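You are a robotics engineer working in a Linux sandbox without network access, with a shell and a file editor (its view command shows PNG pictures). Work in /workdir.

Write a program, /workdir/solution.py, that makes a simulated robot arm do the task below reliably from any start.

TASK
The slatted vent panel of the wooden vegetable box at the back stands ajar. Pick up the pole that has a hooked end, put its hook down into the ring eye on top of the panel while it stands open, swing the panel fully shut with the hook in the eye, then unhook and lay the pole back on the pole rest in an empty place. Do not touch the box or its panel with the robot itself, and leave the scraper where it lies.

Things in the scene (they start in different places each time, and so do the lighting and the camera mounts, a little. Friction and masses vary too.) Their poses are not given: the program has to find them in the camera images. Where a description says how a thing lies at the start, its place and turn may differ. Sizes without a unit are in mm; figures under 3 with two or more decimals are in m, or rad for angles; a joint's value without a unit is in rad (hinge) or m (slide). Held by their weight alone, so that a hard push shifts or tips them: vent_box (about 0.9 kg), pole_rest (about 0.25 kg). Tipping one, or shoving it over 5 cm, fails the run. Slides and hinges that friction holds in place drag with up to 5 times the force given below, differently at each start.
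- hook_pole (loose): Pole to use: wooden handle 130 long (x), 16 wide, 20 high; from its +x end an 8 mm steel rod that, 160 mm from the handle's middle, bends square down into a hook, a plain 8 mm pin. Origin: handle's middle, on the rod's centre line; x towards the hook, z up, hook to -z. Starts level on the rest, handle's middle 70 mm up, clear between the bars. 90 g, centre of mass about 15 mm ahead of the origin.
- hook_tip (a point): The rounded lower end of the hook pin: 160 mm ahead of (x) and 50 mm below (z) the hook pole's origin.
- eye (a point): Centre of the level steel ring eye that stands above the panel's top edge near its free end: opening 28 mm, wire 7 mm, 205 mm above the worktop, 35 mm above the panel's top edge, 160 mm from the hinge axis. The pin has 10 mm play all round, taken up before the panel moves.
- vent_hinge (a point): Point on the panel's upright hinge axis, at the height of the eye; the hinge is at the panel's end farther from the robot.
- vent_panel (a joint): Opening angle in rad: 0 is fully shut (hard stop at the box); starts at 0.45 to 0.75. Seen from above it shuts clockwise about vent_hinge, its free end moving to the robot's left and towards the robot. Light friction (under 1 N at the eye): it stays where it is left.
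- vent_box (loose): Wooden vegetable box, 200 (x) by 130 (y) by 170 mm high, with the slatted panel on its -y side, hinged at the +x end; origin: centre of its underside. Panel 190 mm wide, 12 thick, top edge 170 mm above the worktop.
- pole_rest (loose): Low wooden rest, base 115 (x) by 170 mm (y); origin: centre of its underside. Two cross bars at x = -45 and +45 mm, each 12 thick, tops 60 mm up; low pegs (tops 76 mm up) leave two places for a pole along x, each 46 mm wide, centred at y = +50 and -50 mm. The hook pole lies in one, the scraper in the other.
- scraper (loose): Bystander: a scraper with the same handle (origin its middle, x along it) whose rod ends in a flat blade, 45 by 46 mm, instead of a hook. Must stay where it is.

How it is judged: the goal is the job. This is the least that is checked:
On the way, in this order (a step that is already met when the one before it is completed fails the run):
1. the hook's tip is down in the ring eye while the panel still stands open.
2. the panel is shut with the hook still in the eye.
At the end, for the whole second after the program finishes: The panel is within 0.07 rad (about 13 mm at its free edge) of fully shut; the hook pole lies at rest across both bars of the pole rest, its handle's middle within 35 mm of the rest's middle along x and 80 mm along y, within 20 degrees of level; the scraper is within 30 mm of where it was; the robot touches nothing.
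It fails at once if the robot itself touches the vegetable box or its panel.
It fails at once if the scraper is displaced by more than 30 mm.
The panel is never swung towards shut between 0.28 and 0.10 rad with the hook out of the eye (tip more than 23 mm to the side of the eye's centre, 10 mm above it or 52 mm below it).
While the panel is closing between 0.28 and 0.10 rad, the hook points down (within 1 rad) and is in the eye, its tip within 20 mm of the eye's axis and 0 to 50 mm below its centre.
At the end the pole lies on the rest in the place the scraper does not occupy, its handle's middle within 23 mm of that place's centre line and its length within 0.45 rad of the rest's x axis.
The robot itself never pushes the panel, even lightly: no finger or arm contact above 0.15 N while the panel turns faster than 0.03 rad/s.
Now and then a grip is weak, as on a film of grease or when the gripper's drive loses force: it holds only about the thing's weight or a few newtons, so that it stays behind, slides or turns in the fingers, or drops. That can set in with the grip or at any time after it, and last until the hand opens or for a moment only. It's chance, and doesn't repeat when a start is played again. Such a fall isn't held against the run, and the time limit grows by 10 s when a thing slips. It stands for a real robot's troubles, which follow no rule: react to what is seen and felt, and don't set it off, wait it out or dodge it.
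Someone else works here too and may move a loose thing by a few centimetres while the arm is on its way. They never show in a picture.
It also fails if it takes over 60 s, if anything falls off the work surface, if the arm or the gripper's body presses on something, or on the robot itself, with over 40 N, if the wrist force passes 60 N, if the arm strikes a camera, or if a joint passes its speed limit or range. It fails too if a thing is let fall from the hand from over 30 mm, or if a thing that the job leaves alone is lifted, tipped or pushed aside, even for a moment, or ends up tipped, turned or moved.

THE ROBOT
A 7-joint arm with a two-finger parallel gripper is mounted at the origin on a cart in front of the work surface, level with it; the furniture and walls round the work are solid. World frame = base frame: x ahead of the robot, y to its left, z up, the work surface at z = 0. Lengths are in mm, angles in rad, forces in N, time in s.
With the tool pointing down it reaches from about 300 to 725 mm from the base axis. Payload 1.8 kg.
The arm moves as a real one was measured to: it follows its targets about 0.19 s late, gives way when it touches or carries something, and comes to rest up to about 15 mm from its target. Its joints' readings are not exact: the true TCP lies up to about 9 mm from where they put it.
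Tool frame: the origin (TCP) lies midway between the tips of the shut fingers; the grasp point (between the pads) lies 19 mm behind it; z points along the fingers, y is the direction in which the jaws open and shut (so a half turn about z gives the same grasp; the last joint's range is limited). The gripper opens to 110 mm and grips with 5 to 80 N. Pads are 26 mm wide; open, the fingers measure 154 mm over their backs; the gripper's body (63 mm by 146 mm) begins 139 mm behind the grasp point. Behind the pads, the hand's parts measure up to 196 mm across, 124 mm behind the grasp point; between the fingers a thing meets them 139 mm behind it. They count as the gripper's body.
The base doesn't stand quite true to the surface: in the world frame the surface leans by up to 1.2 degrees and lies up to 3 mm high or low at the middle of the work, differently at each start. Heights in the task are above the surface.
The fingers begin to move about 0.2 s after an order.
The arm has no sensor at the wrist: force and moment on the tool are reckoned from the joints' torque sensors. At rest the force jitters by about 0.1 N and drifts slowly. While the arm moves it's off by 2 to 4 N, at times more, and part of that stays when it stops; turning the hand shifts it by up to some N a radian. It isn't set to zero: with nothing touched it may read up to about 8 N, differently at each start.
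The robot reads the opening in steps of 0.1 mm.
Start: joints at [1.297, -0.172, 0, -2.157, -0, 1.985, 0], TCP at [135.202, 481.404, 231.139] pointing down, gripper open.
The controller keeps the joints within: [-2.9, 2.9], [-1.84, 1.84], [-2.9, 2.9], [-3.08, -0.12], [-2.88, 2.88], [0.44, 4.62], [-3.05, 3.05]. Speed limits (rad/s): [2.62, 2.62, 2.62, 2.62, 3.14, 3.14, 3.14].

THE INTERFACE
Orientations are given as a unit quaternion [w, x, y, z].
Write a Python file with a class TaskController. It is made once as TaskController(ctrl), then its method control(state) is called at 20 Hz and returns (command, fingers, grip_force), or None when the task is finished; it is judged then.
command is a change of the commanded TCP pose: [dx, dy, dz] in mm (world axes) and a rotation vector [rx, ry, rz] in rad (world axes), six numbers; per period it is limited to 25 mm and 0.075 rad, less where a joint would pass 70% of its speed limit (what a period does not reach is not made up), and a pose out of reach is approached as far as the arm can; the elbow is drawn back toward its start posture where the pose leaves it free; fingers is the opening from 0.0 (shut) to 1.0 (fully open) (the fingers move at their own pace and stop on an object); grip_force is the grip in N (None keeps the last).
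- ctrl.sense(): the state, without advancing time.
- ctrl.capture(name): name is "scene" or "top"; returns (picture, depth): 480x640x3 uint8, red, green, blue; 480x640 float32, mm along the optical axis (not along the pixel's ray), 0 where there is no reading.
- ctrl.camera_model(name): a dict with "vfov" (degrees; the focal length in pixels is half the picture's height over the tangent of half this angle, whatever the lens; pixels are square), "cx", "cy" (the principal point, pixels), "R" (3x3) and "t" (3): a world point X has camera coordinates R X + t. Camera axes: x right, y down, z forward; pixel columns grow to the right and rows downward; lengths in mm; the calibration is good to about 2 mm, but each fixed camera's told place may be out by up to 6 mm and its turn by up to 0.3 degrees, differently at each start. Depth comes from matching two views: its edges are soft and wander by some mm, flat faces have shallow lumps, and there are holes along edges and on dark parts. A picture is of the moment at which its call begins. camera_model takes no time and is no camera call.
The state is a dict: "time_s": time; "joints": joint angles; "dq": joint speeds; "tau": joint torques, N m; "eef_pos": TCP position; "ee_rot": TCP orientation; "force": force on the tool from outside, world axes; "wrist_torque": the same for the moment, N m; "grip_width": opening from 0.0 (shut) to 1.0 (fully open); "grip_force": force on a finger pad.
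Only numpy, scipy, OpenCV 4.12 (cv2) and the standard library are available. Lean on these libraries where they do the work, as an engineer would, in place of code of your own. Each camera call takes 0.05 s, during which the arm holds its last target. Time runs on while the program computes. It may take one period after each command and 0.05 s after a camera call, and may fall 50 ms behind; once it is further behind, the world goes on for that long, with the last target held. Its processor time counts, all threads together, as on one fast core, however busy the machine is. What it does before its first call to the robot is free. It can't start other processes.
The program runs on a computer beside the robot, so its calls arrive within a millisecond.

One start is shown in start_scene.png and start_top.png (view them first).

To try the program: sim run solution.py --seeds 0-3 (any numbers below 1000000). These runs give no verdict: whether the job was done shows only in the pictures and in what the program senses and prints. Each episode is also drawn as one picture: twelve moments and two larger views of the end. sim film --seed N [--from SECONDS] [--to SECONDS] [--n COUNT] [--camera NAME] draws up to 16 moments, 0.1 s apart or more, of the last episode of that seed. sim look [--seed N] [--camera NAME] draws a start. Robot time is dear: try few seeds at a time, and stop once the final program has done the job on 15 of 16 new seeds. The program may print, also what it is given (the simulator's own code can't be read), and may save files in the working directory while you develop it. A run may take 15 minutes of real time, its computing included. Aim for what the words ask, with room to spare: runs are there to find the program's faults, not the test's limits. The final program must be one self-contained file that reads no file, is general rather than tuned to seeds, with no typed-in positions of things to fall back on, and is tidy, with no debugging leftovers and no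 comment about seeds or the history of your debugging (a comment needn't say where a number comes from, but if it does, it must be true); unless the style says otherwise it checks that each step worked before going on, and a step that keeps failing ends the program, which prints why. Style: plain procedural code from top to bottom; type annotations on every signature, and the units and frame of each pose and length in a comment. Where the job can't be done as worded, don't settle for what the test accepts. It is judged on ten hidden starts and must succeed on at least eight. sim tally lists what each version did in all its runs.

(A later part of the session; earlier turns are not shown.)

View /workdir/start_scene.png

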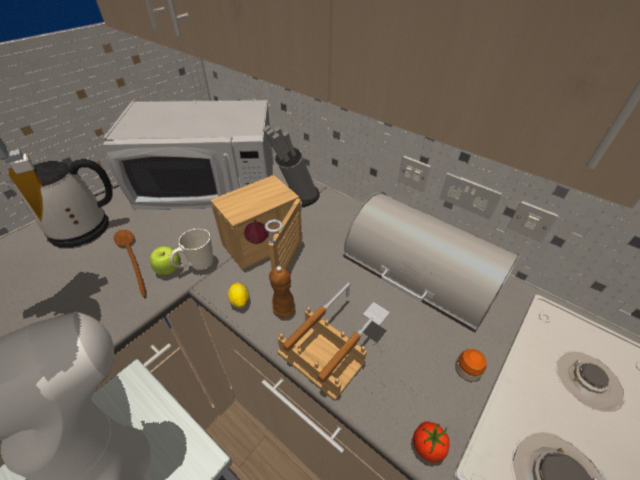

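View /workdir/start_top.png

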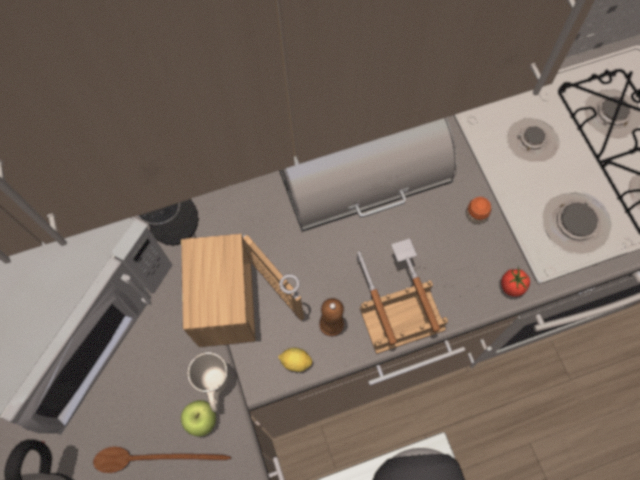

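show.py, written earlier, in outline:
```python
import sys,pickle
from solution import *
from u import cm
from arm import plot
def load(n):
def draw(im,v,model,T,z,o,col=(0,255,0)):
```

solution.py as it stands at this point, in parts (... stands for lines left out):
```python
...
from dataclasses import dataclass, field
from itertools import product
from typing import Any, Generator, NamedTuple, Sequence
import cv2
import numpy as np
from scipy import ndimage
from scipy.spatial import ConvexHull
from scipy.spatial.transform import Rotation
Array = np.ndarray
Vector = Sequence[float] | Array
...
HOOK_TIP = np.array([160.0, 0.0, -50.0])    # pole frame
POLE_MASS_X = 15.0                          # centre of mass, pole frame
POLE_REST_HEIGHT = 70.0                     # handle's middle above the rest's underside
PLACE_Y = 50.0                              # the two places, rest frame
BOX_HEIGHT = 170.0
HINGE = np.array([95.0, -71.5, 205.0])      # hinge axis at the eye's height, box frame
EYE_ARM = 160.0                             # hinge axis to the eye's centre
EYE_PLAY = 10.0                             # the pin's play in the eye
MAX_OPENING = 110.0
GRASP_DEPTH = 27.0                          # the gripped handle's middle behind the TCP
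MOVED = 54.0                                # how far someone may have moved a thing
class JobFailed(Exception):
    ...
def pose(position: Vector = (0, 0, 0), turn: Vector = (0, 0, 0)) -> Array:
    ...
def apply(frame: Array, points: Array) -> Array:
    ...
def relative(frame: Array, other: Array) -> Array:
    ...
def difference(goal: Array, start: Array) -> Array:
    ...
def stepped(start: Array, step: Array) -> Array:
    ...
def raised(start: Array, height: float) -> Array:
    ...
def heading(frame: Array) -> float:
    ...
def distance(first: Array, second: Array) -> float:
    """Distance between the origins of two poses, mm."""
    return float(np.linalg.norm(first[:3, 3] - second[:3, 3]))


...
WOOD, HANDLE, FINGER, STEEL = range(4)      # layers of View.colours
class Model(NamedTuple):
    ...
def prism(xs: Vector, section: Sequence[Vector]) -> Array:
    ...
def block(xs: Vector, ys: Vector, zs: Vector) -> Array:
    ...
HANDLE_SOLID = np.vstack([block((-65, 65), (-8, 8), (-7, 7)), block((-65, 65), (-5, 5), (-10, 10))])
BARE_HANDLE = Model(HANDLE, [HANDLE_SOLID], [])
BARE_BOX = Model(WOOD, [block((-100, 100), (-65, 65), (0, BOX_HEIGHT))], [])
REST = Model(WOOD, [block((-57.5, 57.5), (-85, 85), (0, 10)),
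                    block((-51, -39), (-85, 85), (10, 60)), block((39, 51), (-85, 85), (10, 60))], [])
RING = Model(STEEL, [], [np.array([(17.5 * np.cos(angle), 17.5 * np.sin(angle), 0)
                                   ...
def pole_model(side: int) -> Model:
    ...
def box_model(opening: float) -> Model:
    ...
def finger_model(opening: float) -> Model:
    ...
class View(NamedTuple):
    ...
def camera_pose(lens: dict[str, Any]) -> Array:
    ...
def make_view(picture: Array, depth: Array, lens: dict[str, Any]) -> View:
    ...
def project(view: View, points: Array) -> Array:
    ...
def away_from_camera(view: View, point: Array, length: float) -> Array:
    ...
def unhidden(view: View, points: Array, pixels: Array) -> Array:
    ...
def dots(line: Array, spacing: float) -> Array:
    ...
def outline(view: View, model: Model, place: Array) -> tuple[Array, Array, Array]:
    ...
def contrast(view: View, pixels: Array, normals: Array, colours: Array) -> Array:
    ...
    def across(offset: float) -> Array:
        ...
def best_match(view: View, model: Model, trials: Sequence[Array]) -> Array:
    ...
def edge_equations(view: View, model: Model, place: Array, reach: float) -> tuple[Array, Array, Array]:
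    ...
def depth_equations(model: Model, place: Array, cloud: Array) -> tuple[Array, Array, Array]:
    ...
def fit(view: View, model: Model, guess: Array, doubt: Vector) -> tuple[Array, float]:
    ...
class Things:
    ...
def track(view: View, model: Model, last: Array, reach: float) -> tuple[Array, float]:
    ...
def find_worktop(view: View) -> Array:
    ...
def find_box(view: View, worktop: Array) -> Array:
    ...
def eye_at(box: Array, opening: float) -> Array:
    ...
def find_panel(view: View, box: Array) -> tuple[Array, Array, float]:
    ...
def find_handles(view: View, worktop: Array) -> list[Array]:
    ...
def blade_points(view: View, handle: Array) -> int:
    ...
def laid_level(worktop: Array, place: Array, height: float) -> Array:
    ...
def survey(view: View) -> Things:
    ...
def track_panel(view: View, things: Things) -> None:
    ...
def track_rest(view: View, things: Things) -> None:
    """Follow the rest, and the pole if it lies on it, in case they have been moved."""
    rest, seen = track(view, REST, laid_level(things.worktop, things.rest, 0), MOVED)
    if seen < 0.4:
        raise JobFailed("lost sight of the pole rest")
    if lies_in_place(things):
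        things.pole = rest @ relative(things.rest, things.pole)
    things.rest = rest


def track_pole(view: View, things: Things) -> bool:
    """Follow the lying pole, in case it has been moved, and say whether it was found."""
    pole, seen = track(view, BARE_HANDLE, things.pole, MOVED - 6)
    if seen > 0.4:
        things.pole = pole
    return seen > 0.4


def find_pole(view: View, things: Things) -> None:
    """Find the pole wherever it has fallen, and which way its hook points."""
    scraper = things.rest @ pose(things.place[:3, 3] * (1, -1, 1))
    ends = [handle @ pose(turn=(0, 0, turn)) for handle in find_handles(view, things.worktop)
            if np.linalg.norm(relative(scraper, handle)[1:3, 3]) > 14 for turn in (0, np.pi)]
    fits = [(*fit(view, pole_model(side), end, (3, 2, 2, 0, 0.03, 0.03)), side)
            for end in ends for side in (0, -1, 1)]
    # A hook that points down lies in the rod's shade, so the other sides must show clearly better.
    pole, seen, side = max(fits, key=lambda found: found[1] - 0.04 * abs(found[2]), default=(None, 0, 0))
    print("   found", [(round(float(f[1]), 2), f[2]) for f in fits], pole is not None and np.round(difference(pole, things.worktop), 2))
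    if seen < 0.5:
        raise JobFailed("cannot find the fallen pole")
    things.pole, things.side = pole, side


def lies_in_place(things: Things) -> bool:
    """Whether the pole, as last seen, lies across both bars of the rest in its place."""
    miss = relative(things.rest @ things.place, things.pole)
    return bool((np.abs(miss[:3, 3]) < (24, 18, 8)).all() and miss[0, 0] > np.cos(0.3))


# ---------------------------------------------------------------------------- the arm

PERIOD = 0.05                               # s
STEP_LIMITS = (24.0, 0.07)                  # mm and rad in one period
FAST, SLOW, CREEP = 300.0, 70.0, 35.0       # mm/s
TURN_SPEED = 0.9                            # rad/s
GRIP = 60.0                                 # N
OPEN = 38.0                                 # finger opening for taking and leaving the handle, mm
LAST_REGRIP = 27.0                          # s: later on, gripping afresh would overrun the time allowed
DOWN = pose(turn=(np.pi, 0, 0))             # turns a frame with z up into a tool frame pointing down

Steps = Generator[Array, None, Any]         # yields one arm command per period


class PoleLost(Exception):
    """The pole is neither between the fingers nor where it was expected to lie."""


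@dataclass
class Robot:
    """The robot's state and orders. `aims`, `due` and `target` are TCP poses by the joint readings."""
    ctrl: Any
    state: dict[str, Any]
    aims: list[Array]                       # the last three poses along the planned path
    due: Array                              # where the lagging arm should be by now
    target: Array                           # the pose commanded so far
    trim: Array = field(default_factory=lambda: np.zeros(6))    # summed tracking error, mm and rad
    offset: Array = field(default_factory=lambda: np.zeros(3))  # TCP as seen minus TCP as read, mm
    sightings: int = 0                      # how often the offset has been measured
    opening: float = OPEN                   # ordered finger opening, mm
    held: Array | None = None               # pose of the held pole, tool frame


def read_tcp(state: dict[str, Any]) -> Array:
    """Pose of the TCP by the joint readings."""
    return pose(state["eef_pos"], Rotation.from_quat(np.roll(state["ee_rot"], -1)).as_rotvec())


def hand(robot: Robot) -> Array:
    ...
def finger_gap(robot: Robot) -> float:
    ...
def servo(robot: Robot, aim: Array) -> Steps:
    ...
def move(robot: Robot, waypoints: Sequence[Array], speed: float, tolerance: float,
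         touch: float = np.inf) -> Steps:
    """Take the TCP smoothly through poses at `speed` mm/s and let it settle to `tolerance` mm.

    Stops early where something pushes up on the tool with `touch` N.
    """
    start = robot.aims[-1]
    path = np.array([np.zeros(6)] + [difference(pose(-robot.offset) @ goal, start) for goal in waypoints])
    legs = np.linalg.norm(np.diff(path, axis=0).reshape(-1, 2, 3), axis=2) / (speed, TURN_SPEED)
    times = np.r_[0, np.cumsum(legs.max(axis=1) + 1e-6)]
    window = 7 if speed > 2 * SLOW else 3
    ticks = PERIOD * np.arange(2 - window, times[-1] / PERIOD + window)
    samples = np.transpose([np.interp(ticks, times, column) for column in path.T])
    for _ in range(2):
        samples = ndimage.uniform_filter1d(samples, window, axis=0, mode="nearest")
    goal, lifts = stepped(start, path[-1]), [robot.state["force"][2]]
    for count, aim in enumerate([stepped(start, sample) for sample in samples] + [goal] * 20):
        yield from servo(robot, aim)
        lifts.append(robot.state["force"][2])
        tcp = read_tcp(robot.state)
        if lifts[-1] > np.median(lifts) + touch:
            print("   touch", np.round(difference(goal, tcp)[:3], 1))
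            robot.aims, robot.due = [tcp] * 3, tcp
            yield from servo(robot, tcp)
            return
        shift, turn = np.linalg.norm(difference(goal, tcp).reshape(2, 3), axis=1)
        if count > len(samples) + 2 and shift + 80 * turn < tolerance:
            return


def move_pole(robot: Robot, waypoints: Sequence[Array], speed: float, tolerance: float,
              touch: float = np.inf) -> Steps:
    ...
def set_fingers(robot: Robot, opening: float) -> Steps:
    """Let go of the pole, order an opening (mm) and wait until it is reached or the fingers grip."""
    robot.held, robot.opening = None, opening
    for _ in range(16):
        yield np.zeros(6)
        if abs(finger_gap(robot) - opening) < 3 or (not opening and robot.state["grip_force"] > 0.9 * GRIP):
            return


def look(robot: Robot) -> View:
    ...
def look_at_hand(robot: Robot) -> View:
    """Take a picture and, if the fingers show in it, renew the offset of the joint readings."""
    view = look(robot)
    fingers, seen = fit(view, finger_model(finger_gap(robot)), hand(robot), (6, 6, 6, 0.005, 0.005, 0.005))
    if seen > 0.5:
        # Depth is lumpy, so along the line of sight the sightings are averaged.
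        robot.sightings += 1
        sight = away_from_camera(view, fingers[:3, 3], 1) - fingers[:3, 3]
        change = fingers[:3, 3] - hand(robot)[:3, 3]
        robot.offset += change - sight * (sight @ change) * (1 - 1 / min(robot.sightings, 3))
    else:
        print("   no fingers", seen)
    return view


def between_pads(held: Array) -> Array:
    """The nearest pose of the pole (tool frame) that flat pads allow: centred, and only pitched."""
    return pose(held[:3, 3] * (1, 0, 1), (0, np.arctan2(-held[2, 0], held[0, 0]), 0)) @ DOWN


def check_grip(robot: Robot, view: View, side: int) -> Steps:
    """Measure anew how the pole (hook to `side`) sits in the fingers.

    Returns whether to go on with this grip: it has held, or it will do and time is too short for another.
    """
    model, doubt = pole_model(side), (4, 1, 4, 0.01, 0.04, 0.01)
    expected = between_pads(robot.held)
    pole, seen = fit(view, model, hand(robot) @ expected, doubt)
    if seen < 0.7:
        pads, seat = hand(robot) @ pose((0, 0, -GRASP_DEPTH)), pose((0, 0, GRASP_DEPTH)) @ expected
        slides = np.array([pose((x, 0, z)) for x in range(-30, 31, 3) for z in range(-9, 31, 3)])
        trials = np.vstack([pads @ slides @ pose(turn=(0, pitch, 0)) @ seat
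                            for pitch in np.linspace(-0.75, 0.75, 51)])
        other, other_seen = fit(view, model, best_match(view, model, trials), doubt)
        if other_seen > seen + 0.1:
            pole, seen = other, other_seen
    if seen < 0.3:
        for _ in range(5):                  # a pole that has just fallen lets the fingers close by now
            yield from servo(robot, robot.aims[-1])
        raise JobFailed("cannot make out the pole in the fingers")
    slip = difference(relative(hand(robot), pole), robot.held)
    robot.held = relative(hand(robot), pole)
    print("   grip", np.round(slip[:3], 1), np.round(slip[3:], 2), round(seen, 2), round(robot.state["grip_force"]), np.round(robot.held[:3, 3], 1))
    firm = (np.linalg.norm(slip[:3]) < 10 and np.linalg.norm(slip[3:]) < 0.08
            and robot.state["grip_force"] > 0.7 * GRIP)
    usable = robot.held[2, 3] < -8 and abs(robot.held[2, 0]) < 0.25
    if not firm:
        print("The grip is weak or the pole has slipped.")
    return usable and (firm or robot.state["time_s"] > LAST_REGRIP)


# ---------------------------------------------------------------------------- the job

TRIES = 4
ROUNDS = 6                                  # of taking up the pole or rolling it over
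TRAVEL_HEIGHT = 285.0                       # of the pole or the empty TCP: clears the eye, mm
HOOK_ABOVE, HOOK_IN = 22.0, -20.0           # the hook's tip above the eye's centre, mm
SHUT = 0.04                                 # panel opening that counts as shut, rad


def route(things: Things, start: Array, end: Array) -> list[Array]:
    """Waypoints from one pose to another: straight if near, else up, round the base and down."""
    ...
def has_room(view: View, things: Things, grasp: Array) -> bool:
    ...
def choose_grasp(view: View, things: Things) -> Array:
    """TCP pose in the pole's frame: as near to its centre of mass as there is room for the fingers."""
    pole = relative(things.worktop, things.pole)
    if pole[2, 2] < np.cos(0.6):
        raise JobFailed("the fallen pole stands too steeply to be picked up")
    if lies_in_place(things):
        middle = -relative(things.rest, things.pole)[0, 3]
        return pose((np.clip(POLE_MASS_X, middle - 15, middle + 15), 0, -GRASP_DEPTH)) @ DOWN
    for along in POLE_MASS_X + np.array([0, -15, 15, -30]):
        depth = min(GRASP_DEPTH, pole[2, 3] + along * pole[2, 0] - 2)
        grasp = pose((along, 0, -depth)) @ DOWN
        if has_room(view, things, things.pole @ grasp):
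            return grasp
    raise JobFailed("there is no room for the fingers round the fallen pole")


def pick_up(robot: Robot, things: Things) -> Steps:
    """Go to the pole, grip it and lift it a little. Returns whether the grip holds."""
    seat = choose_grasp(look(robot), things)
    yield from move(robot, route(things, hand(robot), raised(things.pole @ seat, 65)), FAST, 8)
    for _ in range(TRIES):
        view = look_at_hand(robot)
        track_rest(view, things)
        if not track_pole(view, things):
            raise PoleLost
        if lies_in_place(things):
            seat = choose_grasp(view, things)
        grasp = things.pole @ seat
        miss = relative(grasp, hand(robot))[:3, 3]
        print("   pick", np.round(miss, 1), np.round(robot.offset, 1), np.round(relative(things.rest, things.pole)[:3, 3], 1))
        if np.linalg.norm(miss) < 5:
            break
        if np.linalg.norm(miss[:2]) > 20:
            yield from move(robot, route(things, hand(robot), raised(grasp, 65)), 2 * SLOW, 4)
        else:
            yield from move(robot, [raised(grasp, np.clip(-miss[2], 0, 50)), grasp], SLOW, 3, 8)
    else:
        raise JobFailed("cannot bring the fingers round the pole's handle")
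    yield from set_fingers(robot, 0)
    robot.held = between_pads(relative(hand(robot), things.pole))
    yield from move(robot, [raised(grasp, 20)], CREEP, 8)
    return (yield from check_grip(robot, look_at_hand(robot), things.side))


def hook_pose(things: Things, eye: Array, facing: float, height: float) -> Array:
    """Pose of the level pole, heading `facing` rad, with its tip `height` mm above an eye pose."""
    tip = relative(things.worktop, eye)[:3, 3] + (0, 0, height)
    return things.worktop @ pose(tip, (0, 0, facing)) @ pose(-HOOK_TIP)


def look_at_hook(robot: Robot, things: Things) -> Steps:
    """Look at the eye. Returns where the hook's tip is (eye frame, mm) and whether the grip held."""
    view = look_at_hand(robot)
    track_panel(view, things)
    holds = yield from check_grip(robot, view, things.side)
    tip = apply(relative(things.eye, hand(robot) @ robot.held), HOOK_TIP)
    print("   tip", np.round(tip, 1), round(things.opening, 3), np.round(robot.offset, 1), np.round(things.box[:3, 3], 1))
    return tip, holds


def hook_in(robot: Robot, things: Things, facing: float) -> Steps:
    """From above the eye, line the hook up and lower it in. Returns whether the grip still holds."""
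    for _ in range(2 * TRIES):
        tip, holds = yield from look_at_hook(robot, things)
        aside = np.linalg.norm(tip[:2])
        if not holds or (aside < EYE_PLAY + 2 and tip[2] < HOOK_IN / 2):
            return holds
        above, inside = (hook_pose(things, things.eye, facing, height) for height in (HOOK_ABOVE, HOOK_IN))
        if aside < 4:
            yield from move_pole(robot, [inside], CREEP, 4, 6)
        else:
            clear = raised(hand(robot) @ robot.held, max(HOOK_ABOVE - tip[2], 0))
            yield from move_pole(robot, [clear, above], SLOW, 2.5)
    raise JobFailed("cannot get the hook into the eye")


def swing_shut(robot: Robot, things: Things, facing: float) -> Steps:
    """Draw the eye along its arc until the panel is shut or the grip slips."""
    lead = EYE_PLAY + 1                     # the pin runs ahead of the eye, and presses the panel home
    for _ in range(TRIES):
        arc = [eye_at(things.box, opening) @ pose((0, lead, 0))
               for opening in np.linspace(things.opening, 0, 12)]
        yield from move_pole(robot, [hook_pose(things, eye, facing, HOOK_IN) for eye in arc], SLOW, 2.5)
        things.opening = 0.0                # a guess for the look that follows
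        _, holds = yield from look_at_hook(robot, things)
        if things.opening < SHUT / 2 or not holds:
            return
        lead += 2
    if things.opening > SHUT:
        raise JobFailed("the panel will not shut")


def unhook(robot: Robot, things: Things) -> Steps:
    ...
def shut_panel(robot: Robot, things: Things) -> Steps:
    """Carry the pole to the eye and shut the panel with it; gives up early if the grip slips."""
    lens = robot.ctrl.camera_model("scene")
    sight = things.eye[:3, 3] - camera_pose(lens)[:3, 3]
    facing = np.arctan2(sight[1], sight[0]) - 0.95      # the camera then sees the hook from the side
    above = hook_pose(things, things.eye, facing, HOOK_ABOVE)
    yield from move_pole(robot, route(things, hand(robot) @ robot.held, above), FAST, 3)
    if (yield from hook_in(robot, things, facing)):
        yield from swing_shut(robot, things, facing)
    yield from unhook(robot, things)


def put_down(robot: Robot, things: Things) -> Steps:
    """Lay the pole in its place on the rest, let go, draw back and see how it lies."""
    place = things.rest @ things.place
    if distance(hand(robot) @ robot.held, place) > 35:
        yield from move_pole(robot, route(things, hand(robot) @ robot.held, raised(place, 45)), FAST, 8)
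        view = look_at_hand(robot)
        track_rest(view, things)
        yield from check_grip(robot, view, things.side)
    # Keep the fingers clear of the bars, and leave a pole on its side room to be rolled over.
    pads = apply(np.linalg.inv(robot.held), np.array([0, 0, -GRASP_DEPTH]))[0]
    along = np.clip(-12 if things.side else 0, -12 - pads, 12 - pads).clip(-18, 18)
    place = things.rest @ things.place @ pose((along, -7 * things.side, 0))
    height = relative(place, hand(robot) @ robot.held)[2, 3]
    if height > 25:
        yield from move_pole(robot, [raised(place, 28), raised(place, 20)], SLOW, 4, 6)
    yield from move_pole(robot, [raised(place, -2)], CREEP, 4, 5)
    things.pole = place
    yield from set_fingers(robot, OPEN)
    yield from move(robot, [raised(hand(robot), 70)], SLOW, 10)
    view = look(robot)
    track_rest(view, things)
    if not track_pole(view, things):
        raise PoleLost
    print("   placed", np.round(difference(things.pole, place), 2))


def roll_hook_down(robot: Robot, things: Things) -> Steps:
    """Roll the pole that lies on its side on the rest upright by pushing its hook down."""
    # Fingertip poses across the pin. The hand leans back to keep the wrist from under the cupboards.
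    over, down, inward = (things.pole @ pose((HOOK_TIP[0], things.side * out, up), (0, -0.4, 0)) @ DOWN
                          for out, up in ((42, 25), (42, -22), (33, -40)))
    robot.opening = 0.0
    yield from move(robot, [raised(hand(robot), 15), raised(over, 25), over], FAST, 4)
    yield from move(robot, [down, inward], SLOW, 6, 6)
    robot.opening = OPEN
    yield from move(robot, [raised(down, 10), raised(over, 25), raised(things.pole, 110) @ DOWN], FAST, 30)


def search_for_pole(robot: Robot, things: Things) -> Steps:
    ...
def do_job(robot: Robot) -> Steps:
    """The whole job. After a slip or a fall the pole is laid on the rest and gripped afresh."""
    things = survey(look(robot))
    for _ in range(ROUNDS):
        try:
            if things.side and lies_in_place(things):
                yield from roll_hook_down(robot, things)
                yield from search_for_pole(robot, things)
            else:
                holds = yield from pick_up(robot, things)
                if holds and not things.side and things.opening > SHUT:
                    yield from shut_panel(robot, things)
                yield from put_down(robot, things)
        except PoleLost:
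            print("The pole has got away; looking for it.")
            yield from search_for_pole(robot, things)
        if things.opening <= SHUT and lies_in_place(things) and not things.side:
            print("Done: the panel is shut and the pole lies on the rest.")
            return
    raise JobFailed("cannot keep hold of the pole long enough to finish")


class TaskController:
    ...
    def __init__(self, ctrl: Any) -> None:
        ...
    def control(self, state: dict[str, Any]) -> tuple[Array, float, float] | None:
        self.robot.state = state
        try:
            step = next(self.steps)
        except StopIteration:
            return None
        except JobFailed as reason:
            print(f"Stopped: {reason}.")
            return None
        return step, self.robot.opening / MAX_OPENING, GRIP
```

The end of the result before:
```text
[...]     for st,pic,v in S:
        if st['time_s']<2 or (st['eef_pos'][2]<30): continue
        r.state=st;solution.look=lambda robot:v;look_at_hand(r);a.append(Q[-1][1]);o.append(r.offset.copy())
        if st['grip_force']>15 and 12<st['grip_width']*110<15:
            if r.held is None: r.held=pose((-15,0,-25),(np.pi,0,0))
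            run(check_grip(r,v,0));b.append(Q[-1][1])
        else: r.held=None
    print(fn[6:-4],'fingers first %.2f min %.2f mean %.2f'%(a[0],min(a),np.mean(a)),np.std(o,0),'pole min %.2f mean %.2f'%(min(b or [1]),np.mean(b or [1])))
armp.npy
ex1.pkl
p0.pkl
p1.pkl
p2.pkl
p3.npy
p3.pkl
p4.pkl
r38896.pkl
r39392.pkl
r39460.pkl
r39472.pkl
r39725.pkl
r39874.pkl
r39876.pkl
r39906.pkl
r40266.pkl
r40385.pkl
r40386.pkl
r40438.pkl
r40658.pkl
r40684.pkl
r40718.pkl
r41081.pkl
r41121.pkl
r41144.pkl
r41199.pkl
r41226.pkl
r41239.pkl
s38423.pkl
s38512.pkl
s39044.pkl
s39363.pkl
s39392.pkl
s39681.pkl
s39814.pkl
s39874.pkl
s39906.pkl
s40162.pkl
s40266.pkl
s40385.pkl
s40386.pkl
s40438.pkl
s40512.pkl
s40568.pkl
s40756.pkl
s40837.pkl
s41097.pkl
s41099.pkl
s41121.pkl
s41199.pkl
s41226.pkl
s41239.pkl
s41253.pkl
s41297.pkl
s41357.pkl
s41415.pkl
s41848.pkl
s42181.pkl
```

```bash
cd /workdir && cat > t12.py <<'E'
from show import *
rows=[]
for n in sys.argv[1:]:
    log,S=load(n);a,b=S[0][1][...,::-1],S[-1][1][...,::-1]
    print(n,S[-1][0]['time_s'])
    rows.append(np.hstack([a,b,cv2.absdiff(a,b)*2]))
cv2.imwrite('a.png',np.vstack(rows))
E
python t12.py 41121 39392 41239; ls -la a.png pics | tail -20
```

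```text
41121 19.925
39392 54.8667
41239 56.425
-rw-r--r-- 1 agent agent  418162 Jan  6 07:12 look_14.png
-rw-r--r-- 1 agent agent  408704 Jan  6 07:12 look_15.png
-rw-r--r-- 1 agent agent  426039 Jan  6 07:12 look_16.png
-rw-r--r-- 1 agent agent  429627 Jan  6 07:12 look_17.png
-rw-r--r-- 1 agent agent  418790 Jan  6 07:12 look_18.png
-rw-r--r-- 1 agent agent  414895 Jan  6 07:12 look_19.png
-rw-r--r-- 1 agent agent  417063 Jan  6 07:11 look_2.png
-rw-r--r-- 1 agent agent  418816 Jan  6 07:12 look_20.png
-rw-r--r-- 1 agent agent  413926 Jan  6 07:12 look_21.png
-rw-r--r-- 1 agent agent  430111 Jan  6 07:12 look_22.png
-rw-r--r-- 1 agent agent  417365 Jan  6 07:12 look_23.png
-rw-r--r-- 1 agent agent  419809 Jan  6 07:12 look_24.png
-rw-r--r-- 1 agent agent  422868 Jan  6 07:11 look_3.png
-rw-r--r-- 1 agent agent  420030 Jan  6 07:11 look_4.png
-rw-r--r-- 1 agent agent  420873 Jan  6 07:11 look_5.png
-rw-r--r-- 1 agent agent  430630 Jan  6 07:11 look_6.png
-rw-r--r-- 1 agent agent  416777 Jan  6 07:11 look_7.png
-rw-r--r-- 1 agent agent  424358 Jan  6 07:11 look_8.png
-rw-r--r-- 1 agent agent  415740 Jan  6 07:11 look_9.png
-rw-r--r-- 1 agent agent  563608 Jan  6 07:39 part_0_22.png
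```

View /workdir/a.png

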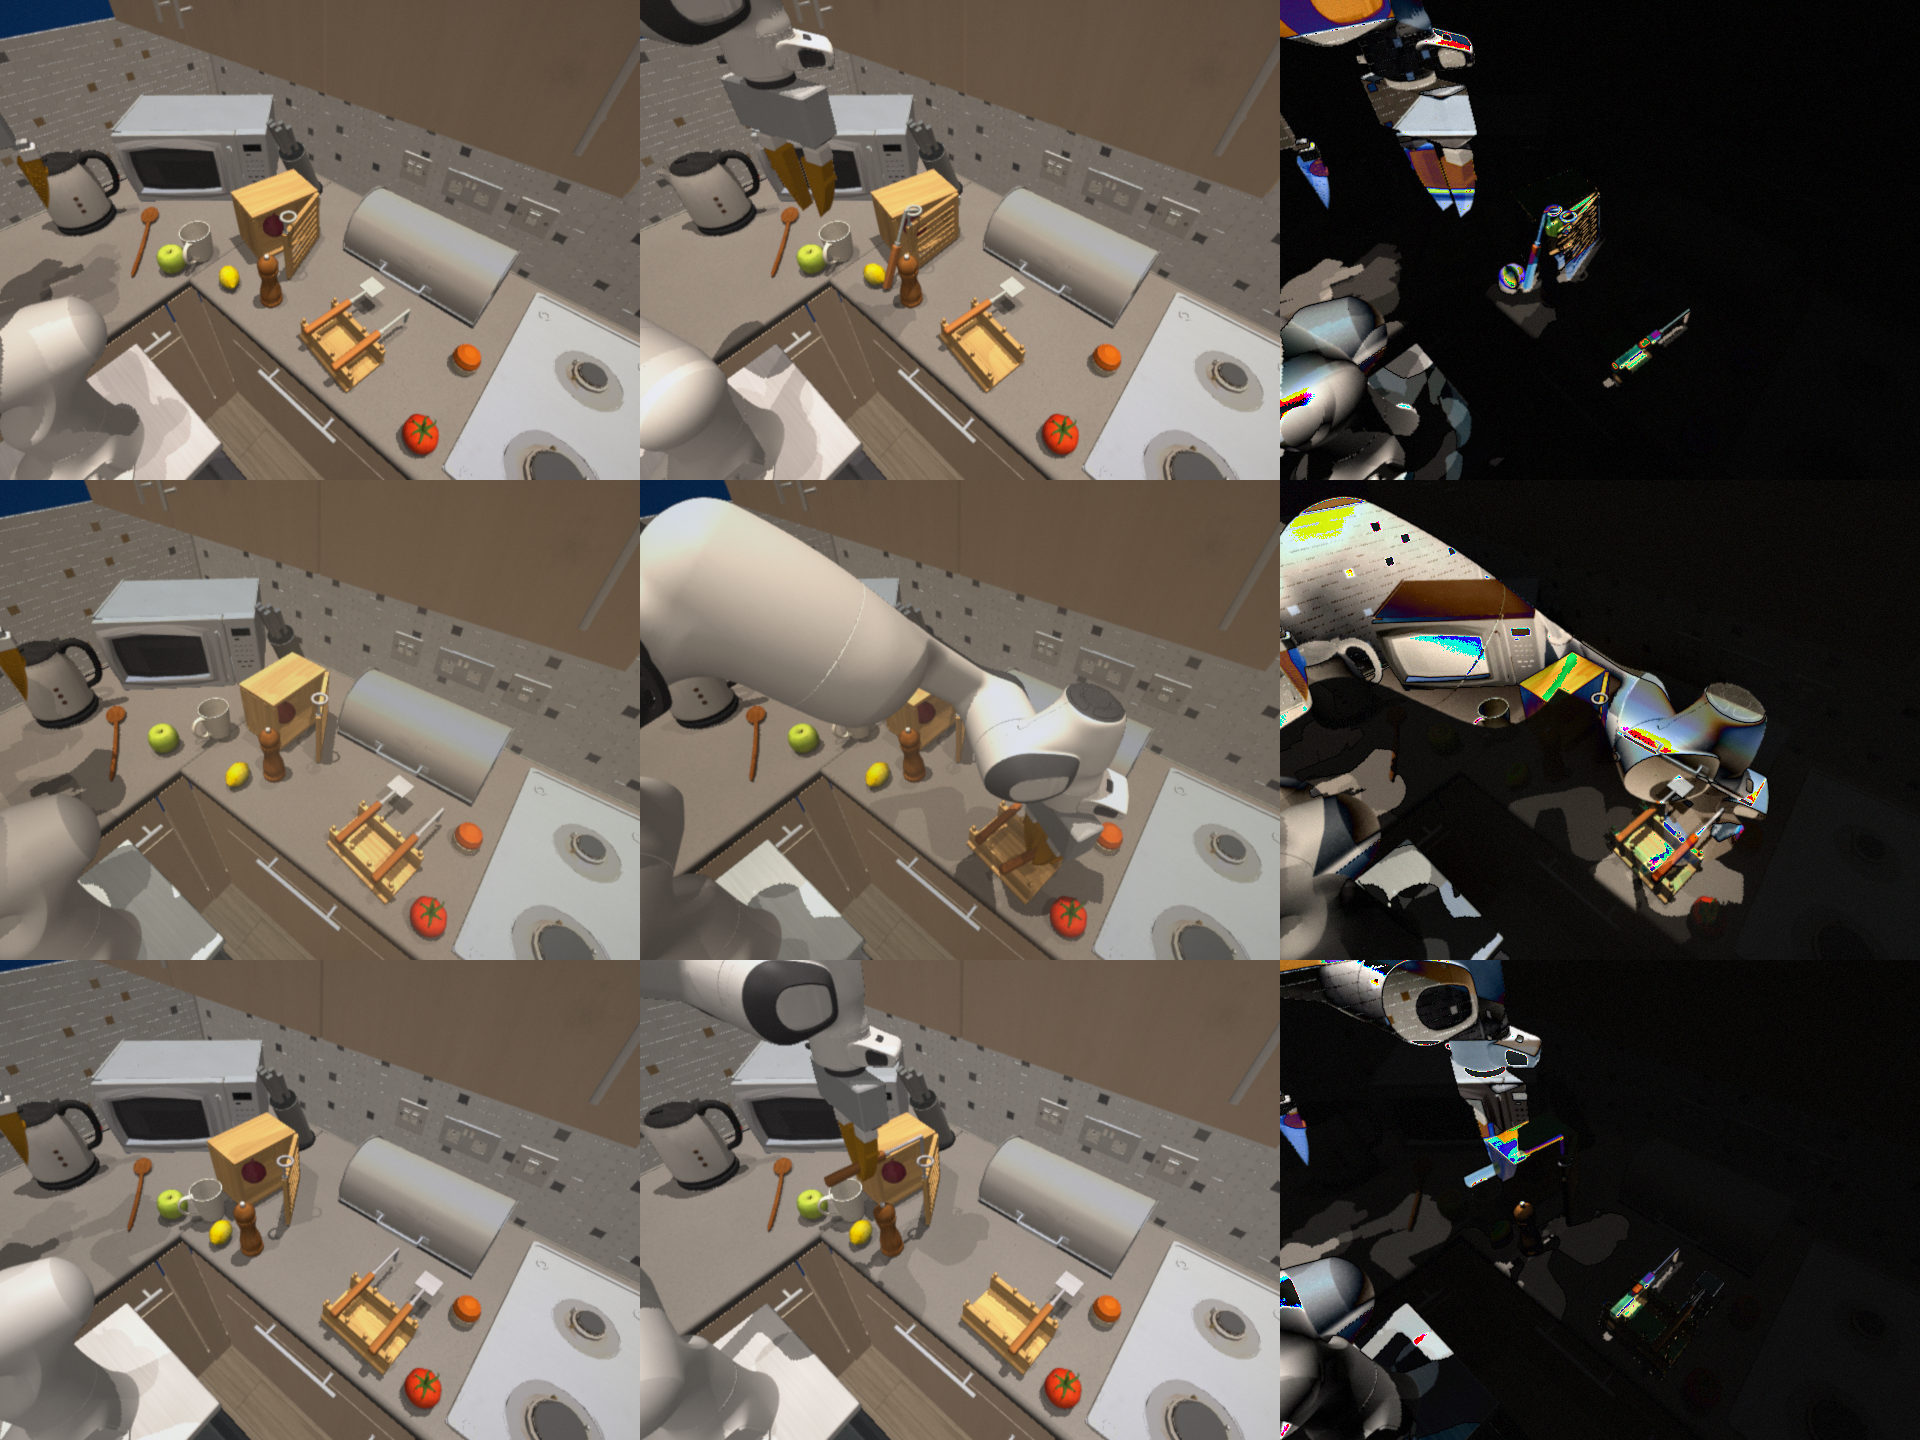

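```bash
cd /workdir && cp solution.py solution_before.py && cat > t13.py <<'E'
from show import *
import solution
for n in ['39392','41239','40266','40385','40386','41199']:
    log,S=load(n);t=survey(S[0][2])
    for st,pic,v in S:
        if not(st['time_s']<1 or (st['eef_pos'][2]>300 and st['grip_width']>.3)): continue
        scraper = t.rest @ pose(t.place[:3, 3] * (1, -1, 1))
        for h in find_handles(v,t.worktop):
            if np.linalg.norm(relative(scraper,h)[1:3,3])<=14: continue
            out=[]
            for turn in (0,np.pi):
                for side in (0,-1,1):
                    m=pole_model(side);P,q=fit(v,m,h@pose(turn=(0,0,turn)),(3,2,2,0,.03,.03))
                    w=edge_equations(v,Model(STEEL,[],m.wires[1:]),P,2)[2]
                    out.append('%d:%.2f/%.2f'%(side,q,w.sum()/13))
            print(n,round(st['time_s'],1),relative(t.rest,h)[:3,3],*out)
E
python t13.py
```

```text
39392 0.0 [  1.6 -49.   68.3] 0:0.91/0.38 -1:0.84/0.00 1:0.84/0.00 0:0.66/0.30 -1:0.58/0.00 1:0.61/0.82
39392 0.5 [  0.8 -49.   67.9] 0:0.88/0.38 -1:0.83/0.00 1:0.83/0.00 0:0.66/0.30 -1:0.59/0.00 1:0.63/0.83
39392 25.4 [  1.9 155.9   5.3] 0:0.87/0.00 -1:0.92/0.00 1:0.93/1.00 0:0.65/0.05 -1:0.66/0.03 1:0.67/0.03
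39392 25.9 [  1.7 155.8   6. ] 0:0.86/0.00 -1:0.91/0.00 1:0.94/1.00 0:0.62/0.00 -1:0.67/0.04 1:0.69/0.08
39392 47.5 [-14.5 -42.1  68.3] 0:0.81/0.08 -1:0.59/0.17 1:0.57/0.00 0:0.61/0.49 -1:0.39/0.00 1:0.52/0.38
39392 48.2 [-14.4 -42.1  68.5] 0:0.82/0.08 -1:0.62/0.26 1:0.57/0.00 0:0.62/0.43 -1:0.48/0.00 1:0.53/0.38
41239 0.0 [ 6.1 51.1 68.6] 0:0.87/0.23 -1:0.86/0.00 1:0.86/0.00 0:0.67/0.56 -1:0.63/0.00 1:0.70/0.53
41239 0.5 [ 6.4 51.3 68.4] 0:0.86/0.15 -1:0.85/0.00 1:0.85/0.00 0:0.70/0.58 -1:0.64/0.00 1:0.66/0.28
41239 24.0 [  2.3 220.    6.5] 0:0.87/0.22 -1:0.98/1.00 1:0.88/0.00 0:0.64/0.27 -1:0.68/0.82 1:0.67/0.25
41239 24.7 [  2.4 220.6   4.7] 0:0.91/0.31 -1:0.96/1.00 1:0.89/0.00 0:0.64/0.22 -1:0.70/0.62 1:0.69/0.28
41239 46.2 [-15.8  41.6  68.9] 0:0.90/0.46 -1:0.89/0.00 1:0.89/0.00 0:0.67/0.00 -1:0.64/0.92 1:0.75/1.00
41239 46.7 [-15.3  41.8  68.3] 0:0.89/0.54 -1:0.87/0.00 1:0.87/0.00 0:0.67/0.00 -1:0.65/1.00 1:0.76/1.00
40266 0.0 [ 0.3 50.5 69.3] 0:0.89/0.54 -1:0.71/0.00 1:0.72/0.00 0:0.66/0.17 -1:0.49/0.00 1:0.47/0.00
40266 0.5 [ 0.3 50.5 69.1] 0:0.91/0.51 -1:0.73/0.00 1:0.73/0.00 0:0.66/0.21 -1:0.51/0.00 1:0.48/0.00
40266 13.1 [-35.5 285.1  19.5] 0:0.80/0.15 -1:0.79/0.03 1:0.79/0.00 0:0.55/0.00 -1:0.55/0.03 1:0.57/0.00
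40266 13.5 [-34.4 285.2  19.2] 0:0.82/0.30 -1:0.79/0.00 1:0.79/0.00 0:0.58/0.00 -1:0.56/0.00 1:0.56/0.00
40385 0.0 [ 3.2 51.5 69. ] 0:0.88/0.15 -1:0.82/0.00 1:0.82/0.00 0:0.66/0.28 -1:0.59/0.03 1:0.57/0.25
40385 0.3 [ 2.8 51.5 69.1] 0:0.85/0.08 -1:0.84/0.00 1:0.84/0.00 0:0.64/0.36 -1:0.61/0.12 1:0.58/0.34
40385 13.1 [-70.3 310.1  18.9] 0:0.85/0.00 -1:0.85/0.00 1:0.85/0.04 0:0.63/0.03 -1:0.63/0.03 1:0.62/0.00
40385 13.5 [-70.4 309.8  19.5] 0:0.83/0.00 -1:0.83/0.00 1:0.83/0.06 0:0.60/0.06 -1:0.61/0.00 1:0.60/0.03
40386 0.0 [-160.2  666.1    0.3] 0:0.47/0.10 -1:0.36/0.03 1:0.38/0.34 0:0.56/0.00 -1:0.25/0.00 1:0.25/0.00
40386 0.0 [  2.2 -49.3  68.1] 0:0.89/0.31 -1:0.86/0.00 1:0.86/0.00 0:0.65/0.00 -1:0.55/0.00 1:0.54/0.00
40386 0.4 [-150.7  692.5    1.7] 0:0.63/0.07 -1:0.30/0.23 1:0.34/0.27 0:0.58/0.00 -1:0.16/0.00 1:0.16/0.00
40386 0.4 [  2.  -49.3  68.3] 0:0.89/0.31 -1:0.87/0.00 1:0.87/0.00 0:0.63/0.00 -1:0.53/0.00 1:0.54/0.00
41199 0.0 [  9.1 -49.7  67.8] 0:0.93/0.69 -1:0.84/0.00 1:0.84/0.00 0:0.65/0.00 -1:0.59/0.69 1:0.59/0.17
41199 0.5 [  9.6 -49.8  68.4] 0:0.93/0.77 -1:0.84/0.00 1:0.84/0.00 0:0.66/0.00 -1:0.58/0.69 1:0.61/0.04
41199 13.2 [  7.9 -44.   68.6] 0:0.94/0.85 -1:0.86/0.00 1:0.86/0.00 0:0.66/0.00 -1:0.65/0.00 1:0.65/0.00
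41199 13.8 [  7.5 -44.2  68.2] 0:0.97/0.77 -1:0.86/0.00 1:0.86/0.00 0:0.66/0.00 -1:0.63/0.00 1:0.62/0.00
```

```bash
cd /workdir && cat > ed.py <<'E'
s=open('solution.py').read()
def rep(a,b):
    global s
    assert s.count(a)==1,(s.count(a),a)
    s=s.replace(a,b)
def between(a,b,new):
    global s
    i=s.index(a);j=s.index(b,i);s=s[:i]+new+s[j:]

rep('''    """Distance between the origins of two poses, mm."""
    return float(np.linalg.norm(first[:3, 3] - second[:3, 3]))
''','''    """How far apart two poses are, mm; a turn counts as the way it moves a point 80 mm out."""
    return float(np.linalg.norm(difference(first, second).reshape(2, 3), axis=1) @ (1, 80))
''')
rep('''        shift, turn = np.linalg.norm(difference(goal, tcp).reshape(2, 3), axis=1)
        if count > len(samples) + 2 and shift + 80 * turn < tolerance:
''','''        if count > len(samples) + 2 and distance(goal, tcp) < tolerance:
''')
rep('''            print("   touch", np.round(difference(goal, tcp)[:3], 1))
''','')
rep('''    else:
        print("   no fingers", seen)
''','')
between('    print("   grip"','    firm =','')
between('        print("   pick"','        if np.linalg.norm(miss) < 5','')
between('    print("   tip"','    return tip, holds','')
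between('def find_pole(','# ---------------------------------------------------------------------------- the arm','''def find_pole(view: View, things: Things) -> None:
    """Find the pole wherever it has fallen, and which way its hook points."""
    scraper, doubt = things.rest @ pose(things.place[:3, 3] * (1, -1, 1)), (3, 2, 2, 0, 0.03, 0.03)
    fits = [fit(view, pole_model(0), handle @ pose(turn=(0, 0, turn)), doubt)
            for handle in find_handles(view, things.worktop)
            if np.linalg.norm(relative(scraper, handle)[1:3, 3]) > 14 for turn in (0, np.pi)]
    things.pole, seen = max(fits, key=lambda found: found[1], default=(things.pole, 0))
    if seen < 0.5:
        raise JobFailed("cannot find the fallen pole")
    # A pin that points down lies in the rod's shade, whereas one on its side shows clearly.
    things.side = 0
    for side in (-1, 1):
        model = pole_model(side)
        pole = fit(view, model, things.pole, doubt)[0]
        if edge_equations(view, Model(STEEL, [], model.wires[1:]), pole, 2)[2].sum() > 7:
            things.pole, things.side = pole, side
            return


def lies_in_place(things: Things, slide: float = 24) -> bool:
    """Whether the pole, as last seen, lies in its place on the rest, at most `slide` mm along it."""
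    miss = relative(things.rest @ things.place, things.pole)
    return bool((np.abs(miss[:3, 3]) < (slide, 18, 9)).all() and miss[0, 0] > np.cos(0.3))


''')
rep('''    if lies_in_place(things):
        things.pole = rest''','''    if lies_in_place(things, MOVED):
        things.pole = rest''')
rep('''    if lies_in_place(things):
        middle =''','''    if lies_in_place(things, MOVED):
        middle =''')
rep('''        if lies_in_place(things):
            seat =''','''        if lies_in_place(things, MOVED):
            seat =''')
rep('FAST, SLOW, CREEP = 300.0,','FAST, SLOW, CREEP = 370.0,')
rep('TRAVEL_HEIGHT = 285.0','TRAVEL_HEIGHT = 295.0')
rep('''    yield from move(robot, route(things, hand(robot), raised(things.pole @ seat, 65)), FAST, 8)
''','''    if distance(hand(robot), things.pole @ seat) > 30:
        yield from move(robot, route(things, hand(robot), raised(things.pole @ seat, 65)), FAST, 8)
''')
rep('"""Lay the pole in its place on the rest, let go, draw back and see how it lies."""','"""Lay the pole in its place on the rest and let go."""')
between('''    yield from move(robot, [raised(hand(robot), 70)], SLOW, 10)''','def roll_hook_down','''

def draw_back(robot: Robot, things: Things) -> Steps:
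    """Lift the open hand clear of the pole and see how the pole lies."""
    yield from move(robot, [raised(hand(robot), 70)], SLOW, 10)
    view = look(robot)
    track_rest(view, things)
    if not track_pole(view, things):
        raise PoleLost


''')
rep('''                yield from put_down(robot, things)
        except''','''                yield from put_down(robot, things)
                if things.side or things.opening <= SHUT:
                    yield from draw_back(robot, things)
        except''')
rep('''            print("The pole has got away; looking for it.")''','''            report(robot, "the pole has got away; looking for it")''')
rep('''            print("Done: the panel is shut and the pole lies on the rest.")
''','''            along, across, _ = relative(things.rest @ things.place, things.pole)[:3, 3]
            report(robot, f"done: the pole lies {along:.0f} mm along and {across:.0f} mm across its place")
''')
rep('''        print("The grip is weak or the pole has slipped.")''','''        report(robot, f"weak grip: {robot.state['grip_force']:.0f} N, slipped {slip:.0f} mm, turned {turn:.2f} rad")''')
rep('''    slip = difference(relative(hand(robot), pole), robot.held)
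''','''    slip, turn = np.linalg.norm(difference(relative(hand(robot), pole), robot.held).reshape(2, 3), axis=1)
''')
rep('''    firm = (np.linalg.norm(slip[:3]) < 10 and np.linalg.norm(slip[3:]) < 0.08
            and robot.state["grip_force"] > 0.7 * GRIP)
''','''    force = robot.state["grip_force"]
    firm = slip < 10 and turn < 0.08 and force > 0.7 * GRIP
''')
rep("{robot.state['grip_force']:.0f}","{force:.0f}")
rep('''            print(f"Stopped: {reason}.")''','''            report(self.robot, f"stopped: {reason}")''')
rep('''def read_tcp(''','''def report(robot: Robot, message: str) -> None:
    """Print how the job is going, with the time."""
    print(f"{robot.state['time_s']:.1f} s: {message}")


def read_tcp(''')
rep('''    if (yield from hook_in(robot, things, facing)):
        yield from swing_shut(robot, things, facing)
    yield from unhook(robot, things)
''','''    if (yield from hook_in(robot, things, facing)):
        report(robot, f"hooked in, panel at {things.opening:.2f} rad")
        yield from swing_shut(robot, things, facing)
    yield from unhook(robot, things)
    report(robot, f"hook clear of the eye, panel at {things.opening:.2f} rad")
''')
rep('''    track_rest(view, things)
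    find_pole(view, things)
''','''    track_rest(view, things)
    track_panel(view, things)
    find_pole(view, things)
''')
open('solution.py','w').write(s)
E
python ed.py && cat > t13.py <<'E'
from show import *
import copy
for n in ['39392','41239','40266','40385','40386','41199','41121']:
    log,S=load(n);t=survey(S[0][2])
    for st,pic,v in S:
        if not(st['time_s']<.1 or (st['eef_pos'][2]>300 and st['grip_width']>.3)): continue
        find_pole(v,t)
        try: track_panel(v,t)
        except JobFailed as e: print(e)
        print(n,round(st['time_s'],1),relative(t.rest,t.pole)[:3,3],round(heading(t.pole),2),t.side,round(t.opening,2))
E
python t13.py; grep -n "print" solution.py; awk 'length>112' solution.py; python -m pyflakes solution.py
```

```text
39392 0.0 [  1.2 -49.1  68.2] -0.17 0 0.59
39392 25.4 [  2.6 155.3   6.8] -0.44 1 0.59
39392 25.9 [  2.2 155.3   7.1] -0.44 1 0.59
39392 47.5 [-14.6 -42.1  68.2] -0.44 0 0.59
39392 48.2 [-14.8 -42.   68.4] -0.45 0 0.59
41239 0.0 [ 5.8 51.1 68.5] -0.09 0 0.7
41239 24.0 [  1.  219.2   7.7] 0.27 -1 0.7
41239 24.7 [  2.4 220.2   6.3] 0.27 -1 0.7
41239 46.2 [-16.   41.6  68.8] 0.12 0 0.7
41239 46.7 [-15.6  41.8  68.2] 0.12 0 0.7
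40266 0.0 [-0.  50.5 69.3] -0.05 0 0.45
40266 13.1 [-34.9 285.   19.5] -0.04 0 0.45
40266 13.5 [-33.9 285.2  19.3] -0.04 0 0.45
40385 0.0 [ 3.2 51.4 69. ] -0.17 0 0.65
40385 13.1 [-70.2 310.3  19. ] -0.23 0 0.64
40385 13.5 [-70.3 310.   19.6] -0.24 0 0.64
40386 0.0 [  1.9 -49.3  68. ] -0.09 0 0.46
41199 0.0 [  8.9 -49.7  67.7] 0.13 0 0.58
41199 13.2 [  7.6 -44.   68.5] 0.23 0 0.58
41199 13.8 [  7.4 -44.2  68.2] 0.23 0 0.58
41121 0.0 [ -0.9 -49.5  67.8] -0.18 0 0.52
41121 19.3 [-60.2 286.8  65.5] -0.18 -1 0.26
41121 19.9 [-57.1 288.   69.5] -0.02 0 0.26
532:    print(f"{robot.state['time_s']:.1f} s: {message}")
            change = np.linalg.solve(slopes.T * weights @ slopes + np.eye(7), slopes.T * weights @ misses - state)
```

```bash
cd /workdir && cat > ed2.py <<'E'
exec(open('ed.py').read().split("rep('''    \"\"\"Distance")[0])
between('    if seen < 0.3:\n        for _','    slip, turn =','''    robot.blind_looks = robot.blind_looks + 1 if seen < 0.3 else 0
    if robot.blind_looks > 1:
        raise JobFailed("cannot make out the pole in the fingers")
    if robot.blind_looks:
        report(robot, "the pole is not where it was in the fingers")
        return False
''')
rep('def check_grip(robot: Robot, view: View, side: int) -> Steps:','def check_grip(robot: Robot, view: View, side: int) -> bool:')
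rep('''    held: Array | None = None               # pose of the held pole, tool frame
''','''    held: Array | None = None               # pose of the held pole, tool frame
    blind_looks: int = 0                    # pictures in a row that did not show the held pole
''')
rep('''    robot.held, robot.opening = None, opening
''','''    robot.held, robot.blind_looks, robot.opening = None, 0, opening
''')
rep('return (yield from check_grip(robot, look_at_hand(robot), things.side))','return check_grip(robot, look_at_hand(robot), things.side)')
rep('def look_at_hook(robot: Robot, things: Things) -> Steps:','def look_at_hook(robot: Robot, things: Things) -> tuple[Array, bool]:')
s=s.replace('yield from check_grip','check_grip').replace('yield from look_at_hook','look_at_hook')
rep('''            change = np.linalg.solve(slopes.T * weights @ slopes + np.eye(7), slopes.T * weights @ misses - state)
''','''            weighted = slopes.T * weights
            change = np.linalg.solve(weighted @ slopes + np.eye(7), weighted @ misses - state)
''')
rep('''    return usable and (firm or robot.state["time_s"] > LAST_REGRIP)''','''    return bool(usable and (firm or robot.state["time_s"] > LAST_REGRIP))''')
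open('solution.py','w').write(s)
E
python ed2.py && cat > moved.py <<'E'

_sv=survey
def survey(view):
    t=_sv(view);sg=1 if int(_ctl[0].name)%2 else -1
    def sh(c,d,a): return pose(c[:3,3]+d)@pose(turn=(0,0,a))@pose(-c[:3,3])
    A=sh(t.rest,(25*sg,-30*sg,0),.1*sg);B=sh(t.box,(-28*sg,-28*sg,0),-.1*sg)
    t.rest,t.pole,t.box,t.eye=A@t.rest,A@t.pole,B@t.box,B@t.eye
    return t
E
sed -i "s/^def print(\*a).*//" hook.py
cat solution.py hook.py moved.py > dev.py; sim run dev.py --seeds 13,17,20
```

```text
seed 13: ran (30.94 s, 4.44 s of it while the program computed)
  peaks (forces smoothed over 0.04 s; joint_speed as a share of its limit): {'wrist_N': 3.64, 'joint_speed': 0.33}
  printed:
    log 41226
    16.0 s: hooked in, panel at 0.67 rad
    22.3 s: hook clear of the eye, panel at 0.00 rad
    29.2 s: done: the pole lies 0 mm along and -1 mm across its place
seed 17: ran (31.12 s, 3.98 s of it while the program computed)
  peaks (forces smoothed over 0.04 s; joint_speed as a share of its limit): {'wrist_N': 3.5, 'joint_speed': 0.3}
  printed:
    log 40438
    17.3 s: hooked in, panel at 0.65 rad
    22.2 s: hook clear of the eye, panel at -0.01 rad
    29.4 s: done: the pole lies -3 mm along and -1 mm across its place
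seed 20: ran (29.27 s, 3.97 s of it while the program computed)
  peaks (forces smoothed over 0.04 s; joint_speed as a share of its limit): {'wrist_N': 3.32, 'joint_speed': 0.31}
  printed:
    log 39906
    15.4 s: hooked in, panel at 0.69 rad
    20.2 s: hook clear of the eye, panel at -0.01 rad
    27.5 s: done: the pole lies -2 mm along and -1 mm across its place
seed 13 drawn, picture: /workdir/pics/film_66_13.png
seed 17 drawn, picture: /workdir/pics/film_66_17.png
seed 20 drawn, picture: /workdir/pics/film_66_20.png
3 run
```

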